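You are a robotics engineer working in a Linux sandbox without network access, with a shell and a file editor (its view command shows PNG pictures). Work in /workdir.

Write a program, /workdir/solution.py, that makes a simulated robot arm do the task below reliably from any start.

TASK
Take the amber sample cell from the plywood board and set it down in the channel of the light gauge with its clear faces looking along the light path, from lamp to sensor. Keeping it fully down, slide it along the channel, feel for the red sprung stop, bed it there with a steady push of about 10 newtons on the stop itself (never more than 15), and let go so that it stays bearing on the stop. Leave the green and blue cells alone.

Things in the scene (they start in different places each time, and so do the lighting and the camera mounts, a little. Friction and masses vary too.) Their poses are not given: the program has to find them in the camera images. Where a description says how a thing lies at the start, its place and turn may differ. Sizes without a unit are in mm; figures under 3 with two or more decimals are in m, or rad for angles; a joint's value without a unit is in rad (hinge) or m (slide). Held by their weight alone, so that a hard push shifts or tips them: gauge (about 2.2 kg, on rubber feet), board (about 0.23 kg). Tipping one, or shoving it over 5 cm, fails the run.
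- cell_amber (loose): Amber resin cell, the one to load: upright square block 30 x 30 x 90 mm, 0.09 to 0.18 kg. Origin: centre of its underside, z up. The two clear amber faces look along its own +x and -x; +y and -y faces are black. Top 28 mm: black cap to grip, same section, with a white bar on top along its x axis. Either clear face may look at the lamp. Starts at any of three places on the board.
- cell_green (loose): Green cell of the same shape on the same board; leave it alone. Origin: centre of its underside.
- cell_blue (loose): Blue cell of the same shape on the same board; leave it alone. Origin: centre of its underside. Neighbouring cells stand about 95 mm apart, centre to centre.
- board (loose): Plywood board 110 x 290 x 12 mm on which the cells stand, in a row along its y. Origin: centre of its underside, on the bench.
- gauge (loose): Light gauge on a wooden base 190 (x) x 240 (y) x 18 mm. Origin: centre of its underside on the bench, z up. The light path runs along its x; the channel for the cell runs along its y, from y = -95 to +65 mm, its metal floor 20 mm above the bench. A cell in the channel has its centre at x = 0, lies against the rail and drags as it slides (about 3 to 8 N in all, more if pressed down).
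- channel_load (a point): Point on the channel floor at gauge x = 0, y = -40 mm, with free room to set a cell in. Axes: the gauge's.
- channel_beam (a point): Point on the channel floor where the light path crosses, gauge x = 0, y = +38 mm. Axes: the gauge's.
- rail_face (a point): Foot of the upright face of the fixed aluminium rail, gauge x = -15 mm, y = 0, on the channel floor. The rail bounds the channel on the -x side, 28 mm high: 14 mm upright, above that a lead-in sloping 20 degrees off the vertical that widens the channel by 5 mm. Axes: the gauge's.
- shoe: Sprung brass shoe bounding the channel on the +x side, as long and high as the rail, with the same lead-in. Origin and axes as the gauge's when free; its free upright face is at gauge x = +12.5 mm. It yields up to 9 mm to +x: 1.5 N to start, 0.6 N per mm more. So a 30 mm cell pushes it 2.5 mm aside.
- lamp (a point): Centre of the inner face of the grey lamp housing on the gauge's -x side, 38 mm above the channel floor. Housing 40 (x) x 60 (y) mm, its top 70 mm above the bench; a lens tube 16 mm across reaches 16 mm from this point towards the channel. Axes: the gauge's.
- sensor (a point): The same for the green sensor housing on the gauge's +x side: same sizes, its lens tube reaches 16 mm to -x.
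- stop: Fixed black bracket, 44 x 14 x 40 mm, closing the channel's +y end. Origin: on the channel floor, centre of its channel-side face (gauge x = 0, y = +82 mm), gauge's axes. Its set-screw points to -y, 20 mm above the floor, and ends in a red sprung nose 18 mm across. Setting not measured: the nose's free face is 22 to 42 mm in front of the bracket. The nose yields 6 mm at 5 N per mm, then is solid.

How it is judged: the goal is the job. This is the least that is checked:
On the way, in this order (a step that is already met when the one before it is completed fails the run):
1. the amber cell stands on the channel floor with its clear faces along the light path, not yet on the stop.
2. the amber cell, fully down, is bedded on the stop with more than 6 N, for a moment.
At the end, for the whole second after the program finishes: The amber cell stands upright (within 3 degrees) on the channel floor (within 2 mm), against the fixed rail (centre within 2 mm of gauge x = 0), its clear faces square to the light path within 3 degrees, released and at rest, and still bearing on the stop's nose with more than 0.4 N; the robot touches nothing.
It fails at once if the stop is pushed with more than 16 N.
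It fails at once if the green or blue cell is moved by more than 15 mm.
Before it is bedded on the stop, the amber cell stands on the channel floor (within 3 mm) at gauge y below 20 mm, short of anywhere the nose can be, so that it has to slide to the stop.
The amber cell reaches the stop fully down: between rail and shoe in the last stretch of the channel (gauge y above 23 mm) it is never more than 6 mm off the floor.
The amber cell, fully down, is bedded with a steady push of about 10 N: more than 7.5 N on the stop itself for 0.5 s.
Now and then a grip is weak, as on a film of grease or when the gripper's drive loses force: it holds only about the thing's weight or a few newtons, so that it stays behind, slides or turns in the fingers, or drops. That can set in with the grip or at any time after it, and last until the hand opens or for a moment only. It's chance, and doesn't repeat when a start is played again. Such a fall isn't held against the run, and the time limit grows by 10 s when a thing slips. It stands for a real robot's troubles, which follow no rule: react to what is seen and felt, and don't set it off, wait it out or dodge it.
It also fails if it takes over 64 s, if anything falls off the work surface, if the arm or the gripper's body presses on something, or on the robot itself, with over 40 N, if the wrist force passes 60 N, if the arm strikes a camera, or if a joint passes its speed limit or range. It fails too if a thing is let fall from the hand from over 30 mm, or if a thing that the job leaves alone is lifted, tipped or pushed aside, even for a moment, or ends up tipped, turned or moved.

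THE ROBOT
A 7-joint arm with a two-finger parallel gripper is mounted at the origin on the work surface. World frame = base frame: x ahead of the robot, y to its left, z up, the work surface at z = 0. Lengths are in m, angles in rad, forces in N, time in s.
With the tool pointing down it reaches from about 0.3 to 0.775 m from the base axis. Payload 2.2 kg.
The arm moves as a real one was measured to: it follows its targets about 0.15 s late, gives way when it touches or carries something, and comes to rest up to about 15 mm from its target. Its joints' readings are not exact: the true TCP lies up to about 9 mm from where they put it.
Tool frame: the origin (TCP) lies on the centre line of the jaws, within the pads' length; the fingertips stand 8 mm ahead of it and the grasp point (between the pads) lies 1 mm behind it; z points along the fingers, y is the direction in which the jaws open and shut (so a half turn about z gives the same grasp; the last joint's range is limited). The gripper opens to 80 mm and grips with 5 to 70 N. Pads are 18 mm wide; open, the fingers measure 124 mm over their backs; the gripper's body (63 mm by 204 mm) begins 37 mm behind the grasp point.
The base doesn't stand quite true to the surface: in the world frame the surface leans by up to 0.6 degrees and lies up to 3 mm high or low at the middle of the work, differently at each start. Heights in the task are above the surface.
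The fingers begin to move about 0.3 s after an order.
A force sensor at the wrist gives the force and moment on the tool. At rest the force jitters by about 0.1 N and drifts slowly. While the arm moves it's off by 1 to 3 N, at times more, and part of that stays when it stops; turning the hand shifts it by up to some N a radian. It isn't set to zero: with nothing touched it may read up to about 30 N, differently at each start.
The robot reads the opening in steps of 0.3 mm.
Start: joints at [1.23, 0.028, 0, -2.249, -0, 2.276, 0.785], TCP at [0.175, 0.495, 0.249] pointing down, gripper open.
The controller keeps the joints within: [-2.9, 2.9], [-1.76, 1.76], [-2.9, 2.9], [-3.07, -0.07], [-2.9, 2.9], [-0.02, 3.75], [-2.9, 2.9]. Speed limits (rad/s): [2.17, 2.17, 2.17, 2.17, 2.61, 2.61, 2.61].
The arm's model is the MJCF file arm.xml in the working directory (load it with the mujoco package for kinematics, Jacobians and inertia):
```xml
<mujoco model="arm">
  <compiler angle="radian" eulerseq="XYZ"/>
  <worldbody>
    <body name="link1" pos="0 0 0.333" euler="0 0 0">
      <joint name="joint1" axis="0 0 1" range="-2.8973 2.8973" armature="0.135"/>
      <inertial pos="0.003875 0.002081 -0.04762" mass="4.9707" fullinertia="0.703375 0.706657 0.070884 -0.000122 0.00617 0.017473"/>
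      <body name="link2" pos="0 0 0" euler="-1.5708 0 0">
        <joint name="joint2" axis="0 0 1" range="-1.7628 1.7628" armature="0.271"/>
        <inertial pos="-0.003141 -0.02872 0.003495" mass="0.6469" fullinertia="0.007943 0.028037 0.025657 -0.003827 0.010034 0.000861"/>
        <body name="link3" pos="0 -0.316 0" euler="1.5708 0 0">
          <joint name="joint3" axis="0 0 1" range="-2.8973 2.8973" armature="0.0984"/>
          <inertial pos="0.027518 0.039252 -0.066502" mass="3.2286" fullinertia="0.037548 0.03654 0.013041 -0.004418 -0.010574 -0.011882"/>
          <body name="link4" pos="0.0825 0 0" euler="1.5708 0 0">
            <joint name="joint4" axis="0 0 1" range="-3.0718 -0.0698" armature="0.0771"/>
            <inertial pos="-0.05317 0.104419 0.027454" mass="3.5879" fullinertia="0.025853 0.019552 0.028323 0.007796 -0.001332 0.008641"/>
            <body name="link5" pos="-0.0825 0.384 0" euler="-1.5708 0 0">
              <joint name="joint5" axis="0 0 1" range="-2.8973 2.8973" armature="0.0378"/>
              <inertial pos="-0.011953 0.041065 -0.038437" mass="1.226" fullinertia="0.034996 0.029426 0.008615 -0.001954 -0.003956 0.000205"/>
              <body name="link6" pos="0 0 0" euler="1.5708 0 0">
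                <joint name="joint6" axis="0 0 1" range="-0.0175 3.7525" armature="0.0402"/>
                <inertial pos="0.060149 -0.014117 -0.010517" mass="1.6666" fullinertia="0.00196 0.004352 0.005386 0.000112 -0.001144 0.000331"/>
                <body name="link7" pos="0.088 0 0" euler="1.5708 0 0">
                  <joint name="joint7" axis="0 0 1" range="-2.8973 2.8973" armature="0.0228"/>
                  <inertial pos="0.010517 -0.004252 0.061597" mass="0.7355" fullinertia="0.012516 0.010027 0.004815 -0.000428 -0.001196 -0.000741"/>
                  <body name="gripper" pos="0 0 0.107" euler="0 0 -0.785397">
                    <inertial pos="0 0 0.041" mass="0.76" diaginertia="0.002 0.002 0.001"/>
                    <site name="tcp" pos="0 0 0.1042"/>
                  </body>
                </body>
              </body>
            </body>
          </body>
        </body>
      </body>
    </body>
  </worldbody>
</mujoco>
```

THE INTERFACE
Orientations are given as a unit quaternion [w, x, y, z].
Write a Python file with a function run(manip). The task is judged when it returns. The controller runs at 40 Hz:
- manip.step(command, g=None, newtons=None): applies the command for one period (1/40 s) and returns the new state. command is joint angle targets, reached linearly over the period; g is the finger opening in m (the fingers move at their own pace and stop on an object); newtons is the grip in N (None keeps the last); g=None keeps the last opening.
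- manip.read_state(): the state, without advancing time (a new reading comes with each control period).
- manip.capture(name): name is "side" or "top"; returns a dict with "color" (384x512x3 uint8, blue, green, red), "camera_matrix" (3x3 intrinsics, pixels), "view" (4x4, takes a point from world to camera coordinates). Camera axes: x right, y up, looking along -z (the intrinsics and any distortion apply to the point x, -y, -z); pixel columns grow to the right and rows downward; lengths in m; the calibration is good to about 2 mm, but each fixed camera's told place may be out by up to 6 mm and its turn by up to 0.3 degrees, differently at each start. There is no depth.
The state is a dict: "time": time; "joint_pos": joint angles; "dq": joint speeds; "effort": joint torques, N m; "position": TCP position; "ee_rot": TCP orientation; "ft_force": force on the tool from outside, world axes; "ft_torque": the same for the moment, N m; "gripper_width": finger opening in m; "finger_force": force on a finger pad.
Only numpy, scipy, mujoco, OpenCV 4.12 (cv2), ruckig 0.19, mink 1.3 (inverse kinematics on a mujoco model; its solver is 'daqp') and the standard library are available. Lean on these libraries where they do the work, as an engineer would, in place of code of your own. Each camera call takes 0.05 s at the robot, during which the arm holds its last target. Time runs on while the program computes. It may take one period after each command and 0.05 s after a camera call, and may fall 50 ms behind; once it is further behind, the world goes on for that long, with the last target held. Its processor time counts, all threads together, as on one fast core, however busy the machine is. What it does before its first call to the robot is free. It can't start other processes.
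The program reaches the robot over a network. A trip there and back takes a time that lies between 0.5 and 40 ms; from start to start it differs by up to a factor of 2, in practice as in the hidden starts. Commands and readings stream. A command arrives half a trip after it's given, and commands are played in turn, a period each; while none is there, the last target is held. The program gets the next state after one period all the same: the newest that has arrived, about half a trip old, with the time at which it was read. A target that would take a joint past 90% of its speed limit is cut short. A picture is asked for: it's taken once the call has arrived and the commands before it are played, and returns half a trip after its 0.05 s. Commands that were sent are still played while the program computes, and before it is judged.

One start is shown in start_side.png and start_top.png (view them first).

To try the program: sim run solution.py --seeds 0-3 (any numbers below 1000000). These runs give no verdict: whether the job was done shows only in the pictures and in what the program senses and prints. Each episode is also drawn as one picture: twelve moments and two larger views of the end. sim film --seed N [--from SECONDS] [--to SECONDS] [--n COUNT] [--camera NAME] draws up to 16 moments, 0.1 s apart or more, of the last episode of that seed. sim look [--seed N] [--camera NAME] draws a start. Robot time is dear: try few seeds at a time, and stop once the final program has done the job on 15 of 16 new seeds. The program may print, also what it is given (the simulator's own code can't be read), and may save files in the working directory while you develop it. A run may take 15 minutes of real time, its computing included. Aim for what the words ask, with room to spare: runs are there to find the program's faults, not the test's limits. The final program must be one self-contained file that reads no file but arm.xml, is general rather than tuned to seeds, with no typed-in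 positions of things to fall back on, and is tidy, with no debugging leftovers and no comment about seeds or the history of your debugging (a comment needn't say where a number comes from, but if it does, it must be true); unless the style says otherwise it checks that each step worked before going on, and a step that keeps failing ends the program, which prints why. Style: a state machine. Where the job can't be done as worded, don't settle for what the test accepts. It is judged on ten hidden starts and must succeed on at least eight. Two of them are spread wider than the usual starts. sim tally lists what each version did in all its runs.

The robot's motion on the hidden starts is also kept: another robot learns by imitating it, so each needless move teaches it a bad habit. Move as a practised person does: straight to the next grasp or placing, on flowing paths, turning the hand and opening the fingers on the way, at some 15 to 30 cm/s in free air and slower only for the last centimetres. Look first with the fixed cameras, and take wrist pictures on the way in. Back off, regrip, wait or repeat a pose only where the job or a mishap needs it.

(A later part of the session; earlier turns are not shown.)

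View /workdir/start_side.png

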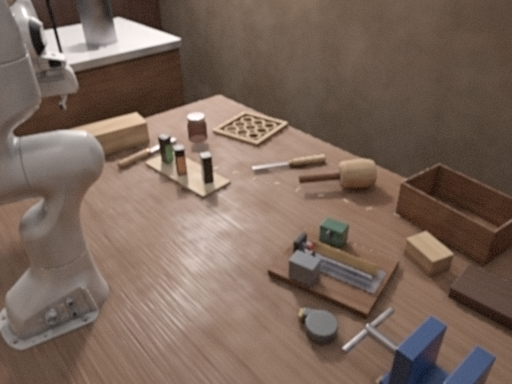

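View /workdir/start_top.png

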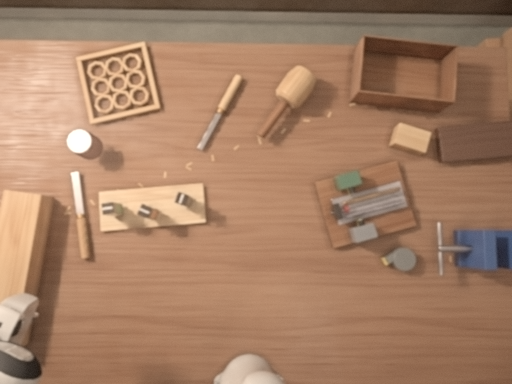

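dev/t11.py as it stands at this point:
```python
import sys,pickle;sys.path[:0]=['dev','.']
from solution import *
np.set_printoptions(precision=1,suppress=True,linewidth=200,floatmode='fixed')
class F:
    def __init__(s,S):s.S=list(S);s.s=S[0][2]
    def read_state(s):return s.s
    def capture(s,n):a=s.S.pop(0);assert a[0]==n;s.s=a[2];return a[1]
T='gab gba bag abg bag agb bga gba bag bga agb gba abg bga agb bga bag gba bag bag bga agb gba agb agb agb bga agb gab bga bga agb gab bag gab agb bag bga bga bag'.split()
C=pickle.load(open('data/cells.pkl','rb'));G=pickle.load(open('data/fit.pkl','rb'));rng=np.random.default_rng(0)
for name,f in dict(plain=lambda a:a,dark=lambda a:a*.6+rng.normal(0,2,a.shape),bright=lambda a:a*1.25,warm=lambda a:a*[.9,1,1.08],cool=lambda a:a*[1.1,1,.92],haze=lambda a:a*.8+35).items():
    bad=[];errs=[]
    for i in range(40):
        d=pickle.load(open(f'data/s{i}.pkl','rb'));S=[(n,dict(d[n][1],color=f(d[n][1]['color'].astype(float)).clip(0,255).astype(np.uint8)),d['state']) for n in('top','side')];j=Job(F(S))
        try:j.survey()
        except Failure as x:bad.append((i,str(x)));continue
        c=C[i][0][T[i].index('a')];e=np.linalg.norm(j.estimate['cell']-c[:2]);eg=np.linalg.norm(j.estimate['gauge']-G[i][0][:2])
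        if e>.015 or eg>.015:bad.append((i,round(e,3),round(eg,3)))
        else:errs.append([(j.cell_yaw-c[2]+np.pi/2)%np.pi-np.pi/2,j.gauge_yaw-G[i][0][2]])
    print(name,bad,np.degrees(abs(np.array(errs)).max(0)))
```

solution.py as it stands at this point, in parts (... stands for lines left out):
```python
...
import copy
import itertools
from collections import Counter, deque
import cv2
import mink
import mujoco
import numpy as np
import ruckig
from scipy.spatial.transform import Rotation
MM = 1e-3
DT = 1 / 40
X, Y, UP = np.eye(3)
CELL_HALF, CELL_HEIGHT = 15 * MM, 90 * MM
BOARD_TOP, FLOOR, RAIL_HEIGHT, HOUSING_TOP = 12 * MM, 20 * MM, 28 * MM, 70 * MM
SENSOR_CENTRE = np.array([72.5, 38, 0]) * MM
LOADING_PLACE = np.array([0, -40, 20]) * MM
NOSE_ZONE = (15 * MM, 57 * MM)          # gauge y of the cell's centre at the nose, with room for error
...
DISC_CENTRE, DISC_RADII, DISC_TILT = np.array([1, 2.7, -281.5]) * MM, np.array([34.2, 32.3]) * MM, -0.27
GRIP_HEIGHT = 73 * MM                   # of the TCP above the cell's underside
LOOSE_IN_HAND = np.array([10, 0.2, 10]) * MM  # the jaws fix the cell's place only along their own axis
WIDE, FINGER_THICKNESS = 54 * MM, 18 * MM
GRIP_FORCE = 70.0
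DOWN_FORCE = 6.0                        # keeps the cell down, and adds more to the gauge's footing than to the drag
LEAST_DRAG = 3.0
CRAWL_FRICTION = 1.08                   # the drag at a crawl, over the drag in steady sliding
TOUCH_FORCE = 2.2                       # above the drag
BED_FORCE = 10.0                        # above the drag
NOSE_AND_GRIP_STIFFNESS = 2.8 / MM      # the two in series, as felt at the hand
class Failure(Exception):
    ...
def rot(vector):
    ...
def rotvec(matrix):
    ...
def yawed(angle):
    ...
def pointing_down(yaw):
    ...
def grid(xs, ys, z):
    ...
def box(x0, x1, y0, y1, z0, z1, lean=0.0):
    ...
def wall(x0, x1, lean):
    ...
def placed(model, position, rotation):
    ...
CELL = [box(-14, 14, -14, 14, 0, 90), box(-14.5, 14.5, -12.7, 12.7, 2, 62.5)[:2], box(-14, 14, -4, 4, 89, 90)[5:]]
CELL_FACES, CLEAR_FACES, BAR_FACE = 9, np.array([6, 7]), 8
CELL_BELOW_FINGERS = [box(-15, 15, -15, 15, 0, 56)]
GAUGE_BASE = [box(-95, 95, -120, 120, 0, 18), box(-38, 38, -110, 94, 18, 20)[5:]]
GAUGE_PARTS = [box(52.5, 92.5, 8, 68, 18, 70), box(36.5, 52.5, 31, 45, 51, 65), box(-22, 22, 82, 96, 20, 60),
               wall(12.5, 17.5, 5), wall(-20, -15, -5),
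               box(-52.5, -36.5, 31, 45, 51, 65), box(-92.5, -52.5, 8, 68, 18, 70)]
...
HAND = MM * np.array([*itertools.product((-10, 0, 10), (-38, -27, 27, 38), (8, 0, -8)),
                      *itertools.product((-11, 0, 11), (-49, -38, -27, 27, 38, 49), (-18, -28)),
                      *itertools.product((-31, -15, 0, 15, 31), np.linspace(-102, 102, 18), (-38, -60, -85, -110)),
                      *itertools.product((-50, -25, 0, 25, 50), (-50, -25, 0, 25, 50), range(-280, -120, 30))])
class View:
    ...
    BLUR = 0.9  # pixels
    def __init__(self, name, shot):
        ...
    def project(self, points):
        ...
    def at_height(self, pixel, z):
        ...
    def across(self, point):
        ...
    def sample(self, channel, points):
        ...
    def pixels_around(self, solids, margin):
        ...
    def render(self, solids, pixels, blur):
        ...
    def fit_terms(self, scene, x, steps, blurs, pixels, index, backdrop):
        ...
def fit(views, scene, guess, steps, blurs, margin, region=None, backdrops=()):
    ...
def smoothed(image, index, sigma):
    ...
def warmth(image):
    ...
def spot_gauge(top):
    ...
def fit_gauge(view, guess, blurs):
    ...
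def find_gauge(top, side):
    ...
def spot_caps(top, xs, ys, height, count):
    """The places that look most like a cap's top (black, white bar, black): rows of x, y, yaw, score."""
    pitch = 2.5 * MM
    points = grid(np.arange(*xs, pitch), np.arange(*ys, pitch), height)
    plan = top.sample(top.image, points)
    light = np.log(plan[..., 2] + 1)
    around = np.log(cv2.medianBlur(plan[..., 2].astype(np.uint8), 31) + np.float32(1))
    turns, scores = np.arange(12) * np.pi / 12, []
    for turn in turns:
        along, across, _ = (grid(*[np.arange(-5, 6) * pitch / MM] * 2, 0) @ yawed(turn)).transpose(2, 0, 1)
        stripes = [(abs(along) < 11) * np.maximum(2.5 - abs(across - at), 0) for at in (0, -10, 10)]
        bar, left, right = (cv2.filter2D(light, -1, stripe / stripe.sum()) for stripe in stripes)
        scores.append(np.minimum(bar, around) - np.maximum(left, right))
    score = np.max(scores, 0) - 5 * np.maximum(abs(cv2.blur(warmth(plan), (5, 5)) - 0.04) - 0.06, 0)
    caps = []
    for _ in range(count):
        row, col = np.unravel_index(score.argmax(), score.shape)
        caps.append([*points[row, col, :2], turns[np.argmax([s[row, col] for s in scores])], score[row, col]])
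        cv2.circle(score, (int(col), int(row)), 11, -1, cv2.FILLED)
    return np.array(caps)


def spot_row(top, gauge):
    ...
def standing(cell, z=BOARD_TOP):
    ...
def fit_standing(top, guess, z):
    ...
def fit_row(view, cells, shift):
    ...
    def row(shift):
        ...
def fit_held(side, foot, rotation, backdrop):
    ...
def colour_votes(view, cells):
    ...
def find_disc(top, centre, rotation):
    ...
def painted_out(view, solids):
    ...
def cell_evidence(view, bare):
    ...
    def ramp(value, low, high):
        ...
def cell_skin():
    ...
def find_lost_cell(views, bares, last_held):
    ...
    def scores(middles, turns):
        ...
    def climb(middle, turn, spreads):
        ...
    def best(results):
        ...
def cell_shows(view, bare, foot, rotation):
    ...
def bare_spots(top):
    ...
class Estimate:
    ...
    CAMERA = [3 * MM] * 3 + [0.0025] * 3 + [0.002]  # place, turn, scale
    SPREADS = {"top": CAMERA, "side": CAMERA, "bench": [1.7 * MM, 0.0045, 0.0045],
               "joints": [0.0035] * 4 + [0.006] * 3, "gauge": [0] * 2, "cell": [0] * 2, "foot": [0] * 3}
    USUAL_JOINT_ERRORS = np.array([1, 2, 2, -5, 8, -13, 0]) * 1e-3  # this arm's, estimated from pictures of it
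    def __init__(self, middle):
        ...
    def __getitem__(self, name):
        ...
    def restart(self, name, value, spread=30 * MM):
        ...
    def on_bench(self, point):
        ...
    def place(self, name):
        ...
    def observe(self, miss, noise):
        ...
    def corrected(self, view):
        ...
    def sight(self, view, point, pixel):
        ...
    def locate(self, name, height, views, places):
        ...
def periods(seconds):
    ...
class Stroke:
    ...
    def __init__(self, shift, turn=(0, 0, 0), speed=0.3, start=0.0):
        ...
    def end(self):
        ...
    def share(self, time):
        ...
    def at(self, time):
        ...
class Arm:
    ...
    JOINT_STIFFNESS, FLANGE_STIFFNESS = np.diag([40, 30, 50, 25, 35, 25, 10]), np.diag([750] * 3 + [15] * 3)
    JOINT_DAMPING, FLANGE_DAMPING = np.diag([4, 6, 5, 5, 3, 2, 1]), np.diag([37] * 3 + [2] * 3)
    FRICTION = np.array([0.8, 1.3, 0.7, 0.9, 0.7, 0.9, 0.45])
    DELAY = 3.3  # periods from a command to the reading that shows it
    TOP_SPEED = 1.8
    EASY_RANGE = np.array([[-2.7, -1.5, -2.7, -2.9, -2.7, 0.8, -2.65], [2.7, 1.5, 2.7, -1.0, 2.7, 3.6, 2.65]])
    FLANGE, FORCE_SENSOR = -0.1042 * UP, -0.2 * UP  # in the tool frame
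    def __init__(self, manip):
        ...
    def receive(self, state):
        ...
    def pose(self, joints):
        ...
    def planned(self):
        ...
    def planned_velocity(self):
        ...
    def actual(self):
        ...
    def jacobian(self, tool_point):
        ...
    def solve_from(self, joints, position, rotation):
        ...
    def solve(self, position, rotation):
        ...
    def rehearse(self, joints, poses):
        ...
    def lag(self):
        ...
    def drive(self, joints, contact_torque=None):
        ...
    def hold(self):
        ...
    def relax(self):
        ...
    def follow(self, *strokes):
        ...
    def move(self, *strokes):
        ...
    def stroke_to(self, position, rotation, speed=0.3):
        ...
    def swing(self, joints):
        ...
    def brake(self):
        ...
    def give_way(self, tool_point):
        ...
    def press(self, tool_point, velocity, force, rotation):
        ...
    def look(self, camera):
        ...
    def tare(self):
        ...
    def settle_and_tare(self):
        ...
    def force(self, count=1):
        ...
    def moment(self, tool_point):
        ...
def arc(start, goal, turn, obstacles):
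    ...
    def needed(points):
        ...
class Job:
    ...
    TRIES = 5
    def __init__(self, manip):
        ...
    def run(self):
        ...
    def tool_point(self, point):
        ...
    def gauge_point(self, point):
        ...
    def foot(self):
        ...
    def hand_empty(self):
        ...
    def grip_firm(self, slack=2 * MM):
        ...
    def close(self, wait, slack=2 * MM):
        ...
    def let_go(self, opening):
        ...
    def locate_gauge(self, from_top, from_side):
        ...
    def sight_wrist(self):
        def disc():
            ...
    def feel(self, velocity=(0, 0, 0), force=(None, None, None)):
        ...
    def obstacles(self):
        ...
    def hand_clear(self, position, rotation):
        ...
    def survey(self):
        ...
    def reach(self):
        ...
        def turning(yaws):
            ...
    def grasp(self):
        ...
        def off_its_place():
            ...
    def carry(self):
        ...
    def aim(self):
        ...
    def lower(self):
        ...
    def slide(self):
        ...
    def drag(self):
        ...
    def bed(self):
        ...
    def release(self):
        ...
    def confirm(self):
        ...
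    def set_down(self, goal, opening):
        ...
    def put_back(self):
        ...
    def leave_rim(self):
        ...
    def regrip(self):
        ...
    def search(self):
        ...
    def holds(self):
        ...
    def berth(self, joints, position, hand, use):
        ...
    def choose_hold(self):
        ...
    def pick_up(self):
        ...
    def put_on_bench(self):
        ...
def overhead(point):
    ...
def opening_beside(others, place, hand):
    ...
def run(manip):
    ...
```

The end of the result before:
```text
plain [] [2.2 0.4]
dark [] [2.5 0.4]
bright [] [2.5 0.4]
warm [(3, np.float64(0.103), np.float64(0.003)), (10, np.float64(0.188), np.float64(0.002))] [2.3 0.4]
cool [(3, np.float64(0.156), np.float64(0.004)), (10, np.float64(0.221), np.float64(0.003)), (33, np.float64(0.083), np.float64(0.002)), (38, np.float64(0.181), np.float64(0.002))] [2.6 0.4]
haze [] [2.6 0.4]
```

```bash
cd /workdir; python3 - <<'E'
s=open('dev/a_vision.py').read()
a="    score = np.max(scores, 0) - 5 * np.maximum(abs(cv2.blur(warmth(plan), (5, 5)) - 0.04) - 0.06, 0)\n"
assert a in s
s=s.replace(a,'''    warm = cv2.blur(warmth(plan), (5, 5))
    grey = np.median(warm) - 0.135
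    score = np.max(scores, 0) - 5 * np.maximum(abs(warm - grey) - 0.06, 0)
''')
open('dev/a_vision.py','w').write(s)
E
cat dev/a_vision.py dev/b_arm.py dev/c_job.py > solution.py; OMP_NUM_THREADS=1 OPENBLAS_NUM_THREADS=1 python3 dev/t11.py; awk 'length>120{print FILENAME": "FNR}' dev/[abc]_*.py; wc -l solution.py; sed -n 1,48p solution.py; cat dev/b_arm.py dev/c_job.py | head -c 24000
```

```text
plain [] [2.2 0.4]
dark [] [2.5 0.4]
bright [] [2.5 0.4]
warm [(3, np.float64(0.103), np.float64(0.003)), (10, np.float64(0.188), np.float64(0.002))] [2.3 0.4]
cool [(33, np.float64(0.083), np.float64(0.002)), (38, np.float64(0.181), np.float64(0.002))] [2.6 0.4]
haze [] [2.6 0.4]
dev/a_vision.py: 450
dev/b_arm.py: 15
dev/c_job.py: 164
dev/c_job.py: 378
dev/c_job.py: 394
dev/c_job.py: 424
dev/c_job.py: 432
1250 solution.py
"""Load the amber cell into the light gauge and bed it on the sprung stop.

Things are found by fitting box models to the pictures of both cameras. A Kalman filter reconciles
the cameras with each other and with the arm, which it sees by the dark disc on top of the wrist
and by the cell in the hand. From the mouth of the channel on, the job is done by feel.
"""
import copy
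import itertools
from collections import Counter, deque

import cv2
import mink
import mujoco
import numpy as np
import ruckig
from scipy.spatial.transform import Rotation

MM = 1e-3
DT = 1 / 40
X, Y, UP = np.eye(3)

CELL_HALF, CELL_HEIGHT = 15 * MM, 90 * MM
BOARD_TOP, FLOOR, RAIL_HEIGHT, HOUSING_TOP = 12 * MM, 20 * MM, 28 * MM, 70 * MM
SENSOR_CENTRE = np.array([72.5, 38, 0]) * MM
LOADING_PLACE = np.array([0, -40, 20]) * MM
NOSE_ZONE = (15 * MM, 57 * MM)          # gauge y of the cell's centre at the nose, with room for error

# The oval disc on top of the wrist, measured from pictures, in the tool frame with the last joint at pi / 4.
DISC_CENTRE, DISC_RADII, DISC_TILT = np.array([1, 2.7, -281.5]) * MM, np.array([34.2, 32.3]) * MM, -0.27

GRIP_HEIGHT = 73 * MM                   # of the TCP above the cell's underside
LOOSE_IN_HAND = np.array([10, 0.2, 10]) * MM  # the jaws fix the cell's place only along their own axis
WIDE, FINGER_THICKNESS = 54 * MM, 18 * MM
GRIP_FORCE = 70.0
DOWN_FORCE = 6.0                        # keeps the cell down, and adds more to the gauge's footing than to the drag
LEAST_DRAG = 3.0
CRAWL_FRICTION = 1.08                   # the drag at a crawl, over the drag in steady sliding
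TOUCH_FORCE = 2.2                       # above the drag
BED_FORCE = 10.0                        # above the drag
NOSE_AND_GRIP_STIFFNESS = 2.8 / MM      # the two in series, as felt at the hand


class Failure(Exception):
    """The job cannot go on."""


# ---------------------------------------------------------------- geometry

# ---------------------------------------------------------------- motion

def periods(seconds):
    return range(round(seconds / DT))


class Stroke:
    """A jerk-limited shift and turn from rest to rest. Strokes that overlap in time add up to a flowing path."""

    def __init__(self, shift, turn=(0, 0, 0), speed=0.3, start=0.0):
        self.change, self.start = np.r_[shift, turn], start
        length = max(np.linalg.norm(shift), 0.22 * np.linalg.norm(turn), MM)
        request, self.profile = ruckig.InputParameter(1), ruckig.Trajectory(1)
        request.current_position, request.target_position = [0.0], [1.0]
        request.max_velocity, request.max_acceleration, request.max_jerk = [speed / length], [0.9 / length], [5 / length]
        ruckig.Ruckig(1).calculate(request, self.profile)

    @property
    def end(self):
        return self.start + self.profile.duration

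    def share(self, time):
        return self.profile.at_time(min(max(time - self.start, 0), self.profile.duration))[0][0]

    def at(self, time):
        return self.change * self.share(time)


class Arm:
    """Tracks poses closely on a soft arm with sticky joints, by leading its joint targets.

    Gains, friction and delay are round figures that match the arm's logged torques.
    """
    JOINT_STIFFNESS, FLANGE_STIFFNESS = np.diag([40, 30, 50, 25, 35, 25, 10]), np.diag([750] * 3 + [15] * 3)
    JOINT_DAMPING, FLANGE_DAMPING = np.diag([4, 6, 5, 5, 3, 2, 1]), np.diag([37] * 3 + [2] * 3)
    FRICTION = np.array([0.8, 1.3, 0.7, 0.9, 0.7, 0.9, 0.45])
    DELAY = 3.3  # periods from a command to the reading that shows it
    TOP_SPEED = 1.8
    EASY_RANGE = np.array([[-2.7, -1.5, -2.7, -2.9, -2.7, 0.8, -2.65], [2.7, 1.5, 2.7, -1.0, 2.7, 3.6, 2.65]])
    FLANGE, FORCE_SENSOR = -0.1042 * UP, -0.2 * UP  # in the tool frame

    def __init__(self, manip):
        self.model = mujoco.MjModel.from_xml_path("arm.xml")
        self.data = mujoco.MjData(self.model)
        self.solver = mink.Configuration(self.model)
        self.reach = mink.FrameTask("tcp", "site", position_cost=1.0, orientation_cost=0.3)
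        self.elbow = mink.PostureTask(self.model, cost=[0, 0, 0.01, 0, 0, 0, 0])
        self.elbow.set_target(np.zeros(7))
        self.limits = [mink.ConfigurationLimit(self.model, min_distance_from_limits=0.08)]
        self.manip = manip
        self.wrenches = []
        self.receive(manip.read_state())
        self.plan = np.tile(self.state["joint_pos"], (6, 1))  # planned joint readings, newest first
        self.offsets = np.zeros(7)                            # true joint angles less their readings
        self.trim = self.free_trim = np.zeros(7)              # integral torque, now and when last in free air
        self.opening = None
        self.tare()

    def receive(self, state):
        self.state = state
        self.wrenches.append(np.r_[state["ft_force"], state["ft_torque"]])

    def pose(self, joints):
        self.data.qpos[:] = joints
        mujoco.mj_kinematics(self.model, self.data)
        return self.data.site_xpos[0].copy(), self.data.site_xmat[0].reshape(3, 3).copy()

    def planned(self):
        return self.pose(self.plan[0] + self.offsets)

    def planned_velocity(self):
        return (self.pose(self.plan[0])[0] - self.pose(self.plan[1])[0]) / DT

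    def actual(self):
        return self.pose(self.state["joint_pos"] + self.offsets)

    def jacobian(self, tool_point):
        position, rotation = self.actual()
        mujoco.mj_comPos(self.model, self.data)
        jacobian = np.zeros((6, 7))
        mujoco.mj_jac(self.model, self.data, jacobian[:3], jacobian[3:], position + rotation @ tool_point,
                      self.model.site_bodyid[0])
        return jacobian

    def solve_from(self, joints, position, rotation):
        self.solver.update(joints + self.offsets)
        self.reach.set_target(mink.SE3.from_rotation_and_translation(mink.SO3.from_matrix(rotation), position))
        for _ in range(2):
            velocity = mink.solve_ik(self.solver, [self.reach, self.elbow], DT, "daqp", 1e-6, limits=self.limits)
            self.solver.integrate_inplace(velocity, DT)
        return self.solver.q - self.offsets

    def solve(self, position, rotation):
        joints = self.solve_from(self.plan[0], position, rotation)
        if abs(joints - self.plan[0]).max() > 0.3 or np.linalg.norm(self.reach.compute_error(self.solver)) > 0.02:
            raise Failure("the arm can't reach where it has to go")
        return joints

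    def rehearse(self, joints, poses):
        """The joints after passing through the poses, or None if the arm can't do so with ease."""
        for position, rotation in poses:
            start, turned = self.pose(joints + self.offsets)
            turn = rotvec(rotation @ turned.T)
            for share in np.linspace(0.1, 1, 10):
                joints = self.solve_from(joints, start + share * (position - start), rot(share * turn) @ turned)
                self.pose(joints)
                low, high = self.EASY_RANGE
                if (joints < low).any() or (joints > high).any() or self.data.body("link6").xpos[2] < 0.1:
                    return None
        return joints

    def lag(self):
        """How far each joint is behind its plan."""
        whole, part = divmod(self.DELAY, 1)
        return [1 - part, part] @ self.plan[int(whole):int(whole) + 2] - self.state["joint_pos"]

    def drive(self, joints, contact_torque=None):
        lag = self.lag()
        self.plan = np.vstack([joints, self.plan[:-1]])
        speed = (self.plan[0] - self.plan[1]) / DT
        acceleration = np.clip((speed - (self.plan[1] - self.plan[2]) / DT) / DT, -4, 4)
        jacobian = self.jacobian(self.FLANGE)
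        stiffness = self.JOINT_STIFFNESS + jacobian.T @ self.FLANGE_STIFFNESS @ jacobian
        damping = self.JOINT_DAMPING + jacobian.T @ self.FLANGE_DAMPING @ jacobian
        inertial = np.zeros(7)
        mujoco.mj_fwdPosition(self.model, self.data)
        mujoco.mj_mulM(self.model, self.data, inertial, acceleration)
        gained = 2.0 * DT * stiffness @ np.clip(lag, -0.01, 0.01)
        if contact_torque is None:
            torque = self.trim = self.free_trim = self.free_trim + gained
        else:
            self.trim = self.trim + gained
            torque = self.trim + contact_torque
        friction = 0.8 * self.FRICTION * np.tanh(speed / 0.01 + lag / 0.003)
        lead = np.linalg.solve(stiffness, torque + inertial + damping @ speed + friction)
        self.receive(self.manip.step(joints + lead, self.opening, GRIP_FORCE))

    def hold(self):
        self.drive(self.plan[0])

    def relax(self):
        """Stop pushing: plan to stay where the arm is."""
        self.plan[:] = self.state["joint_pos"]

    def follow(self, *strokes):
        """Play the sum of the strokes, slower if a joint needs it, yielding the time left after each period."""
        position, rotation = self.planned()
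        time, end = 0.0, max(stroke.end for stroke in strokes)
        while time < end:
            change = sum(stroke.at(time + DT) for stroke in strokes)
            stride = self.solve(position + change[:3], rot(change[3:]) @ rotation) - self.plan[0]
            excess = max(1, abs(stride).max() / (self.TOP_SPEED * DT))
            self.drive(self.plan[0] + stride / excess)
            time += DT / excess
            yield end - time

    def move(self, *strokes):
        for _ in self.follow(*strokes):
            pass

    def stroke_to(self, position, rotation, speed=0.3):
        start, turned = self.planned()
        return Stroke(position - start, rotvec(rotation @ turned.T), speed)

    def swing(self, joints):
        """Go to a posture on a straight line in joint space."""
        start, change = self.plan[0], joints - self.plan[0]
        stroke = Stroke(np.zeros(3), max(1.8 * abs(change[:4]).max(), abs(change).max()) * UP)
        for time in np.arange(DT, stroke.end + DT, DT):
            self.drive(start + stroke.share(time) * change)

    def brake(self):
        stride = self.plan[0] - self.plan[1]
        for share in np.linspace(0.9, 0, 10):
            self.drive(self.plan[0] + share * stride)

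    def give_way(self, tool_point):
        """Move the plan of a point of the tool to where that point is; returns how far it was behind."""
        jacobian = self.jacobian(tool_point)
        behind = jacobian[:3] @ self.lag()
        jacobian[:, 2] = 0
        self.plan -= np.linalg.pinv(jacobian)[:, :3] @ behind
        return behind

    def press(self, tool_point, velocity, force, rotation):
        """One period at a velocity, exerting a force at a point of the tool."""
        self.drive(self.solve(self.planned()[0] + velocity * DT, rotation), force @ self.jacobian(tool_point)[:3])

    def look(self, camera):
        view = View(camera, self.manip.capture(camera))
        self.receive(self.manip.read_state())
        self.plan[:] = self.plan[0]
        return view

    def tare(self):
        self.zero = np.mean(self.wrenches[-2:], 0)

    def settle_and_tare(self):
        for _ in periods(0.2):
            self.hold()
        self.tare()

    def force(self, count=1):
        """The force that the hand exerts, averaged over the last readings."""
        return (self.zero - np.mean(self.wrenches[-count:], 0))[:3]

    def moment(self, tool_point):
        """The moment that the hand exerts about a point of the tool."""
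        force, moment = np.split(self.zero - np.mean(self.wrenches[-3:], 0), 2)
        return moment - np.cross(self.actual()[1] @ (tool_point - self.FORCE_SENSOR), force)


def arc(start, goal, turn, obstacles):
    """Strokes that take a point up, over obstacles (x, y, radius, top) and down, overlapping as far as is safe."""
    level = (goal - start) * [1, 1, 0]

    def needed(points):
        near = np.linalg.norm(points[:, None, :2] - obstacles[:, :2], axis=2) < obstacles[:, 2]
        return np.where(near, obstacles[:, 3], 0).max(1)

    across = Stroke(level, turn)
    times = np.linspace(0, across.end, 40)
    track = start + np.array([across.at(time)[:3] for time in times])
    heights = needed(track)
    apex = max(heights.max() + 5 * MM, start[2], goal[2])
    rise, fall = Stroke((apex - start[2]) * UP), Stroke((goal[2] - apex) * UP)
    across.start = min(0.25, rise.end / 2)
    while any(start[2] + rise.at(across.start + t)[2] < z for t, z in zip(times, heights) if z):
        across.start += 0.05
    fall.start = max(across.end + 0.1 - fall.end, 0)
    while any(apex + fall.at(across.start + t)[2] < z for t, z in zip(times, heights) if z):
        fall.start += 0.05
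    return rise, across, fall


# ---------------------------------------------------------------- the job

class Job:
    """The state machine: each state does one step, checks it and returns the next state.

    survey > reach > grasp > carry > aim > lower > slide > bed > release > confirm
    After a mishap: put_back, leave_rim, regrip, search, pick_up, put_on_bench.
    """
    TRIES = 5

    def __init__(self, manip):
        self.arm = Arm(manip)
        self.home = self.arm.plan[0].copy()
        self.effort = np.zeros(3)  # the force asked of the arm in contact, in the gauge's axes
        self.drags = []            # the force along the channel, sampled while the cell slides
        self.on_stop = False       # the stop has been felt
        self.askew = False         # the cell may sit crooked in the fingers

    def run(self):
        state, visits = self.survey, Counter()
        while state:
            visits[state.__name__] += 1
            if visits[state.__name__] > self.TRIES:
                raise Failure(f"no headway after {self.TRIES} tries of the step '{state.__name__}'")
            state = state()

    # ---- sensing and acting, shared by the states

    def tool_point(self, point):
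        position, rotation = self.arm.pose(self.arm.state["joint_pos"] + self.estimate["joints"])
        return position + rotation @ point

    def gauge_point(self, point):
        return self.estimate.place("gauge") + self.axes @ point

    def foot(self):
        """The middle of the held cell's underside, from the channel floor's origin in the gauge's axes."""
        return (self.tool_point(self.estimate["foot"]) - self.gauge_point(FLOOR * UP)) @ self.axes

    def hand_empty(self):
        return self.arm.state["gripper_width"] < 24 * MM

    def grip_firm(self, slack=2 * MM):
        state = self.arm.state
        return state["finger_force"] > GRIP_FORCE / 2 and abs(state["gripper_width"] - 2 * CELL_HALF) < slack

    def close(self, wait, slack=2 * MM):
        """Shut the fingers, passing each period with wait(); True once they hold the cell firmly."""
        self.arm.opening, firm = 0.0, 0
        for _ in periods(1.2):
            wait()
            firm = firm + 1 if self.grip_firm(slack) else 0
            if firm == 2 or self.hand_empty():
                break
        return self.grip_firm(slack)

    def let_go(self, opening):
        self.arm.relax()
        self.arm.opening = opening
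        for _ in periods(1.5):
            self.arm.hold()
            if self.arm.state["gripper_width"] > opening - 2 * MM:
                return
        raise Failure("the fingers don't open")

    def locate_gauge(self, from_top, from_side):
        self.estimate.locate("gauge", 35 * MM, (self.first_top, self.first_side), (from_top, from_side))
        self.gauge_yaw = (from_top[2] + from_side[2]) / 2
        self.axes = yawed(self.gauge_yaw)

    def sight_wrist(self):
        def disc():
            joints = self.arm.state["joint_pos"] + self.estimate["joints"]
            position, rotation = self.arm.pose([*joints[:6], np.pi / 4])
            return position + rotation @ DISC_CENTRE, rotation @ rot(DISC_TILT * Y)

        top = self.arm.look("top")
        pixel = find_disc(top, *disc())
        if pixel is None:
            print("The wrist isn't seen: going by the joint readings.")
            return
        self.estimate.sight(top, lambda: disc()[0], pixel)
        self.arm.offsets = self.estimate["joints"]

    def feel(self, velocity=(0, 0, 0), force=(None, None, None)):
        """One period in contact. Each gauge axis keeps the force given for it or else its velocity.

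        Returns where the cell's foot is and the force that the hand exerts.
        """
        foot = self.estimate["foot"]
        behind, felt = self.arm.give_way(foot) @ self.axes, self.arm.force() @ self.axes
        for axis, wanted in enumerate(force):
            self.effort[axis] += 800 * behind[axis] if wanted is None else 3 * DT * np.clip(wanted - felt[axis], -8, 8)
        self.effort = np.clip(self.effort, felt - 7, felt + 7)
        self.arm.press(foot, self.axes @ velocity, self.axes @ self.effort, self.hand)
        return self.foot(), self.arm.force() @ self.axes

    def obstacles(self):
        """Rows of x, y, radius and height that a carried cell's foot has to keep out of."""
        cells = [[x, y, 55 * MM, BOARD_TOP + CELL_HEIGHT + 15 * MM] for x, y, _ in self.others]
        parts = [[*self.gauge_point(part)[:2], 65 * MM, HOUSING_TOP + 20 * MM]
                 for part in (SENSOR_CENTRE, SENSOR_CENTRE * [-1, 1, 1], 89 * MM * Y)]
        return np.array(cells + parts + [[*self.estimate["gauge"], 0.17, FLOOR + RAIL_HEIGHT + 8 * MM]])

    def hand_clear(self, position, rotation):
        """Whether the open hand at this pose keeps off the bench, the gauge and the other cells."""
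        points = position + HAND @ rotation.T
        local = (points - self.estimate.place("gauge")) @ self.axes
        hits = [((local > solid.min((0, 1)) - 2 * MM) & (local < solid.max((0, 1)) + 2 * MM)).all(1)
                for solid in GAUGE_BASE + GAUGE_PARTS]
        hits += [(np.linalg.norm(points[:, :2] - cell[:2], axis=1) < 30 * MM) & (local[:, 2] < 112 * MM)
                 for cell in self.others]
        return not np.any(hits) and local[:, 2].min() > 0

    # ---- the job's steps

    def survey(self):
        """Find the gauge and the cells, and tell which cell is the amber one."""
        top, side = self.first_top, self.first_side = self.arm.look("top"), self.arm.look("side")
        gauge, side_gauge = find_gauge(top, side)
        cells = np.array([fit_standing(top, cap, BOARD_TOP) for cap in spot_row(top, gauge)])
        cells = cells[np.argsort(-np.linalg.norm(cells[:, :2] - side.centre[:2], axis=1))]
        side_cells = fit_row(side, cells, (side_gauge - gauge)[:2])
        votes = colour_votes(top, cells) + colour_votes(side, side_cells)
        amber, *others = max(itertools.permutations(range(3)), key=lambda order: votes[order, range(3)].sum())

        self.estimate = estimate = Estimate((gauge[:2] + cells[1, :2]) / 2)
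        self.locate_gauge(gauge, side_gauge)
        estimate.locate("cell", 80 * MM, (top, side), (cells[amber], side_cells[amber]))
        self.arm.offsets = estimate["joints"]
        self.cell_yaw, self.support = cells[amber, 2], BOARD_TOP
        self.first_cell = placed(CELL, estimate.place("cell") + BOARD_TOP * UP, yawed(self.cell_yaw))
        self.others = cells[others] + [*(estimate["cell"] - cells[amber, :2]), 0]
        return self.reach

    def reach(self):
        """Come over the cell with the jaws facing its black sides, so that a pad will push it along the channel."""
        arm, estimate = self.arm, self.estimate

        def turning(yaws):
            bearings = [np.arctan2(*estimate[name][::-1]) for name in ("cell", "gauge")]
            last_joint = np.subtract(bearings, yaws) + np.pi / 4
            turns = np.diff([arm.plan[0, 0] - arm.plan[0, 6] + np.pi / 4, *yaws])
            return (turns ** 2).sum() + 100 * (abs(last_joint) > 2.6).sum()

        halves = np.pi * np.arange(-2, 3)
        grasp_yaw, self.load_yaw = min(itertools.product(self.cell_yaw + halves, self.gauge_yaw + halves), key=turning)
        self.hand = pointing_down(grasp_yaw)
        arm.opening = self.opening = opening_beside(self.others, estimate.place("cell"), self.hand)
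        position, rotation = arm.planned()
        shift = estimate.place("cell") + (max(self.support, BOARD_TOP) + CELL_HEIGHT + 32 * MM) * UP - position
        across, down = Stroke(shift * [1, 1, 0.6], rotvec(self.hand @ rotation.T)), Stroke(shift * [0, 0, 0.4])
        down.start = max(across.end + 0.1 - down.end, 0)
        arm.move(across, down)
        self.sight_wrist()
        return self.grasp

    def grasp(self):
        """Come down around the cap and grip it."""
        arm, estimate = self.arm, self.estimate
        arm.tare()
        position, rotation = arm.planned()
        shift = estimate.place("cell") + (self.support + GRIP_HEIGHT) * UP - position
        for left in arm.follow(Stroke(shift * [1, 1, 0], rotvec(self.hand @ rotation.T)), Stroke(shift * UP, speed=0.1)):
            if arm.force()[2] < -10:
                print("A finger met something on the way down.")
                return self.search
            if left < 0.2:
                arm.opening = 0.0  # ordered early, as the fingers start late
        if not self.close(arm.hold):
            print("The grip didn't take.")
            if self.hand_empty():
                return self.search
            self.let_go(self.opening)
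            return self.grasp

        def off_its_place():
            return ((self.tool_point(estimate["foot"]) - estimate.place("cell") - self.support * UP) @ self.hand)[::2]

        estimate.restart("foot", GRIP_HEIGHT * UP, LOOSE_IN_HAND)
        estimate.observe(off_its_place, 0.7 * MM)
        if (abs(self.foot()) < np.array([8, 80, 8]) * MM).all():  # it was dropped into the channel
            self.hand = self.axes @ pointing_down(0 if self.hand[:, 0] @ self.axes[:, 0] > 0 else np.pi)
            return self.lower
        return self.carry

    def carry(self):
        """Take the cell in one arc to just above the channel."""
        arm = self.arm
        position, rotation = arm.planned()
        start, hand = position + rotation @ self.estimate["foot"], pointing_down(self.load_yaw)
        goal = self.gauge_point(LOADING_PLACE + (RAIL_HEIGHT + 18 * MM) * UP)
        for _ in arm.follow(*arc(start, goal, rotvec(hand @ rotation.T), self.obstacles())):
            still_rising = np.linalg.norm((arm.planned()[0] - position)[:2]) < 5 * MM
            if self.hand_empty() or still_rising and not self.grip_firm():
                print("The grip gave way.")
                arm.brake()
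                return self.search if self.hand_empty() else self.put_back
        self.hand, self.drags, self.on_stop = hand, [], False
        return self.aim

    def aim(self):
        """See where the cell really hangs and centre it over the channel."""
        arm, estimate = self.arm, self.estimate
        self.sight_wrist()
        side = arm.look("side")
        expected = self.tool_point(estimate["foot"])
        seen = fit_held(side, expected, arm.actual()[1] @ pointing_down(0), self.first_side)
        if np.linalg.norm(side.project(seen) - estimate.corrected(side).project(expected)) > 3.5:
            print("The cell has shifted in the fingers.")
            estimate.restart("foot", estimate["foot"], LOOSE_IN_HAND)
            self.askew = True
        estimate.sight(side, lambda: self.tool_point(estimate["foot"]), side.project(seen))
        arm.offsets = estimate["joints"]
        arm.tare()
        position, rotation = arm.planned()
        shift = self.gauge_point(LOADING_PLACE) - self.hand @ estimate["foot"] - position
        across = Stroke(shift * [1, 1, 0], rotvec(self.hand @ rotation.T))
        for _ in arm.follow(across, Stroke(shift * UP, speed=0.04, start=max(across.end - 0.3, 0))):
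            if self.foot()[2] < RAIL_HEIGHT + 5 * MM or arm.force()[2] < -8:
                break
        return self.lower

    def lower(self):
        """Press the cell down between rail and shoe, yielding sideways, until it stands on the floor."""
        at, speed, heights = self.foot(), max(-self.arm.planned_velocity()[2], 0), deque(maxlen=4)
        self.effort = np.zeros(3)
        for _ in periods(6):
            speed = min(speed + 0.3 * DT, np.interp(at[2], [3 * MM, 10 * MM], [0.018, 0.04]))
            at, felt = self.feel(-speed * UP, (0 if at[2] < 24 * MM else None, None, None))
            heights.append(at[2])
            if self.hand_empty():
                print("The cell has left the hand.")
                return self.search
            seated = abs(at[2]) < 6 * MM
            if np.ptp(heights) < 0.3 * MM and -felt[2] > (9 if seated else 16) or at[2] < -26 * MM:
                if at[2] > 22 * MM:
                    return self.leave_rim
                if self.askew or not (seated and self.grip_firm()):
                    return self.regrip
                return self.bed if self.on_stop else self.slide
        raise Failure("the channel's floor isn't felt")

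    def slide(self):
        """Slide along the floor, learning the drag, until the force rises above it."""
        at, speed = self.foot(), 0.0
        floor, self.effort[1] = at[2], LEAST_DRAG
        for _ in periods(10):
            speed = min(speed + 0.15 * DT, np.interp(at[1], [-2 * MM, NOSE_ZONE[0]], [0.05, 0.014]))
            before = at[1]
            at, felt = self.feel(speed * Y, (0, None, -DOWN_FORCE))
            if not self.grip_firm() or abs(at[2] - floor) > 4 * MM:
                return self.regrip
            if at[1] - before > 0.008 * DT:
                self.drags.append(felt[1])
            if at[1] > NOSE_ZONE[0] and len(self.drags) > 12:
                if (self.arm.force(3) @ self.axes)[1] > self.drag() + TOUCH_FORCE:
                    self.on_stop = True
                    return self.bed
            if felt[1] > 18:
                raise Failure("the cell jams in the channel")
            if at[1] > NOSE_ZONE[1]:
                break
        raise Failure("the stop isn't felt")

    def drag(
```

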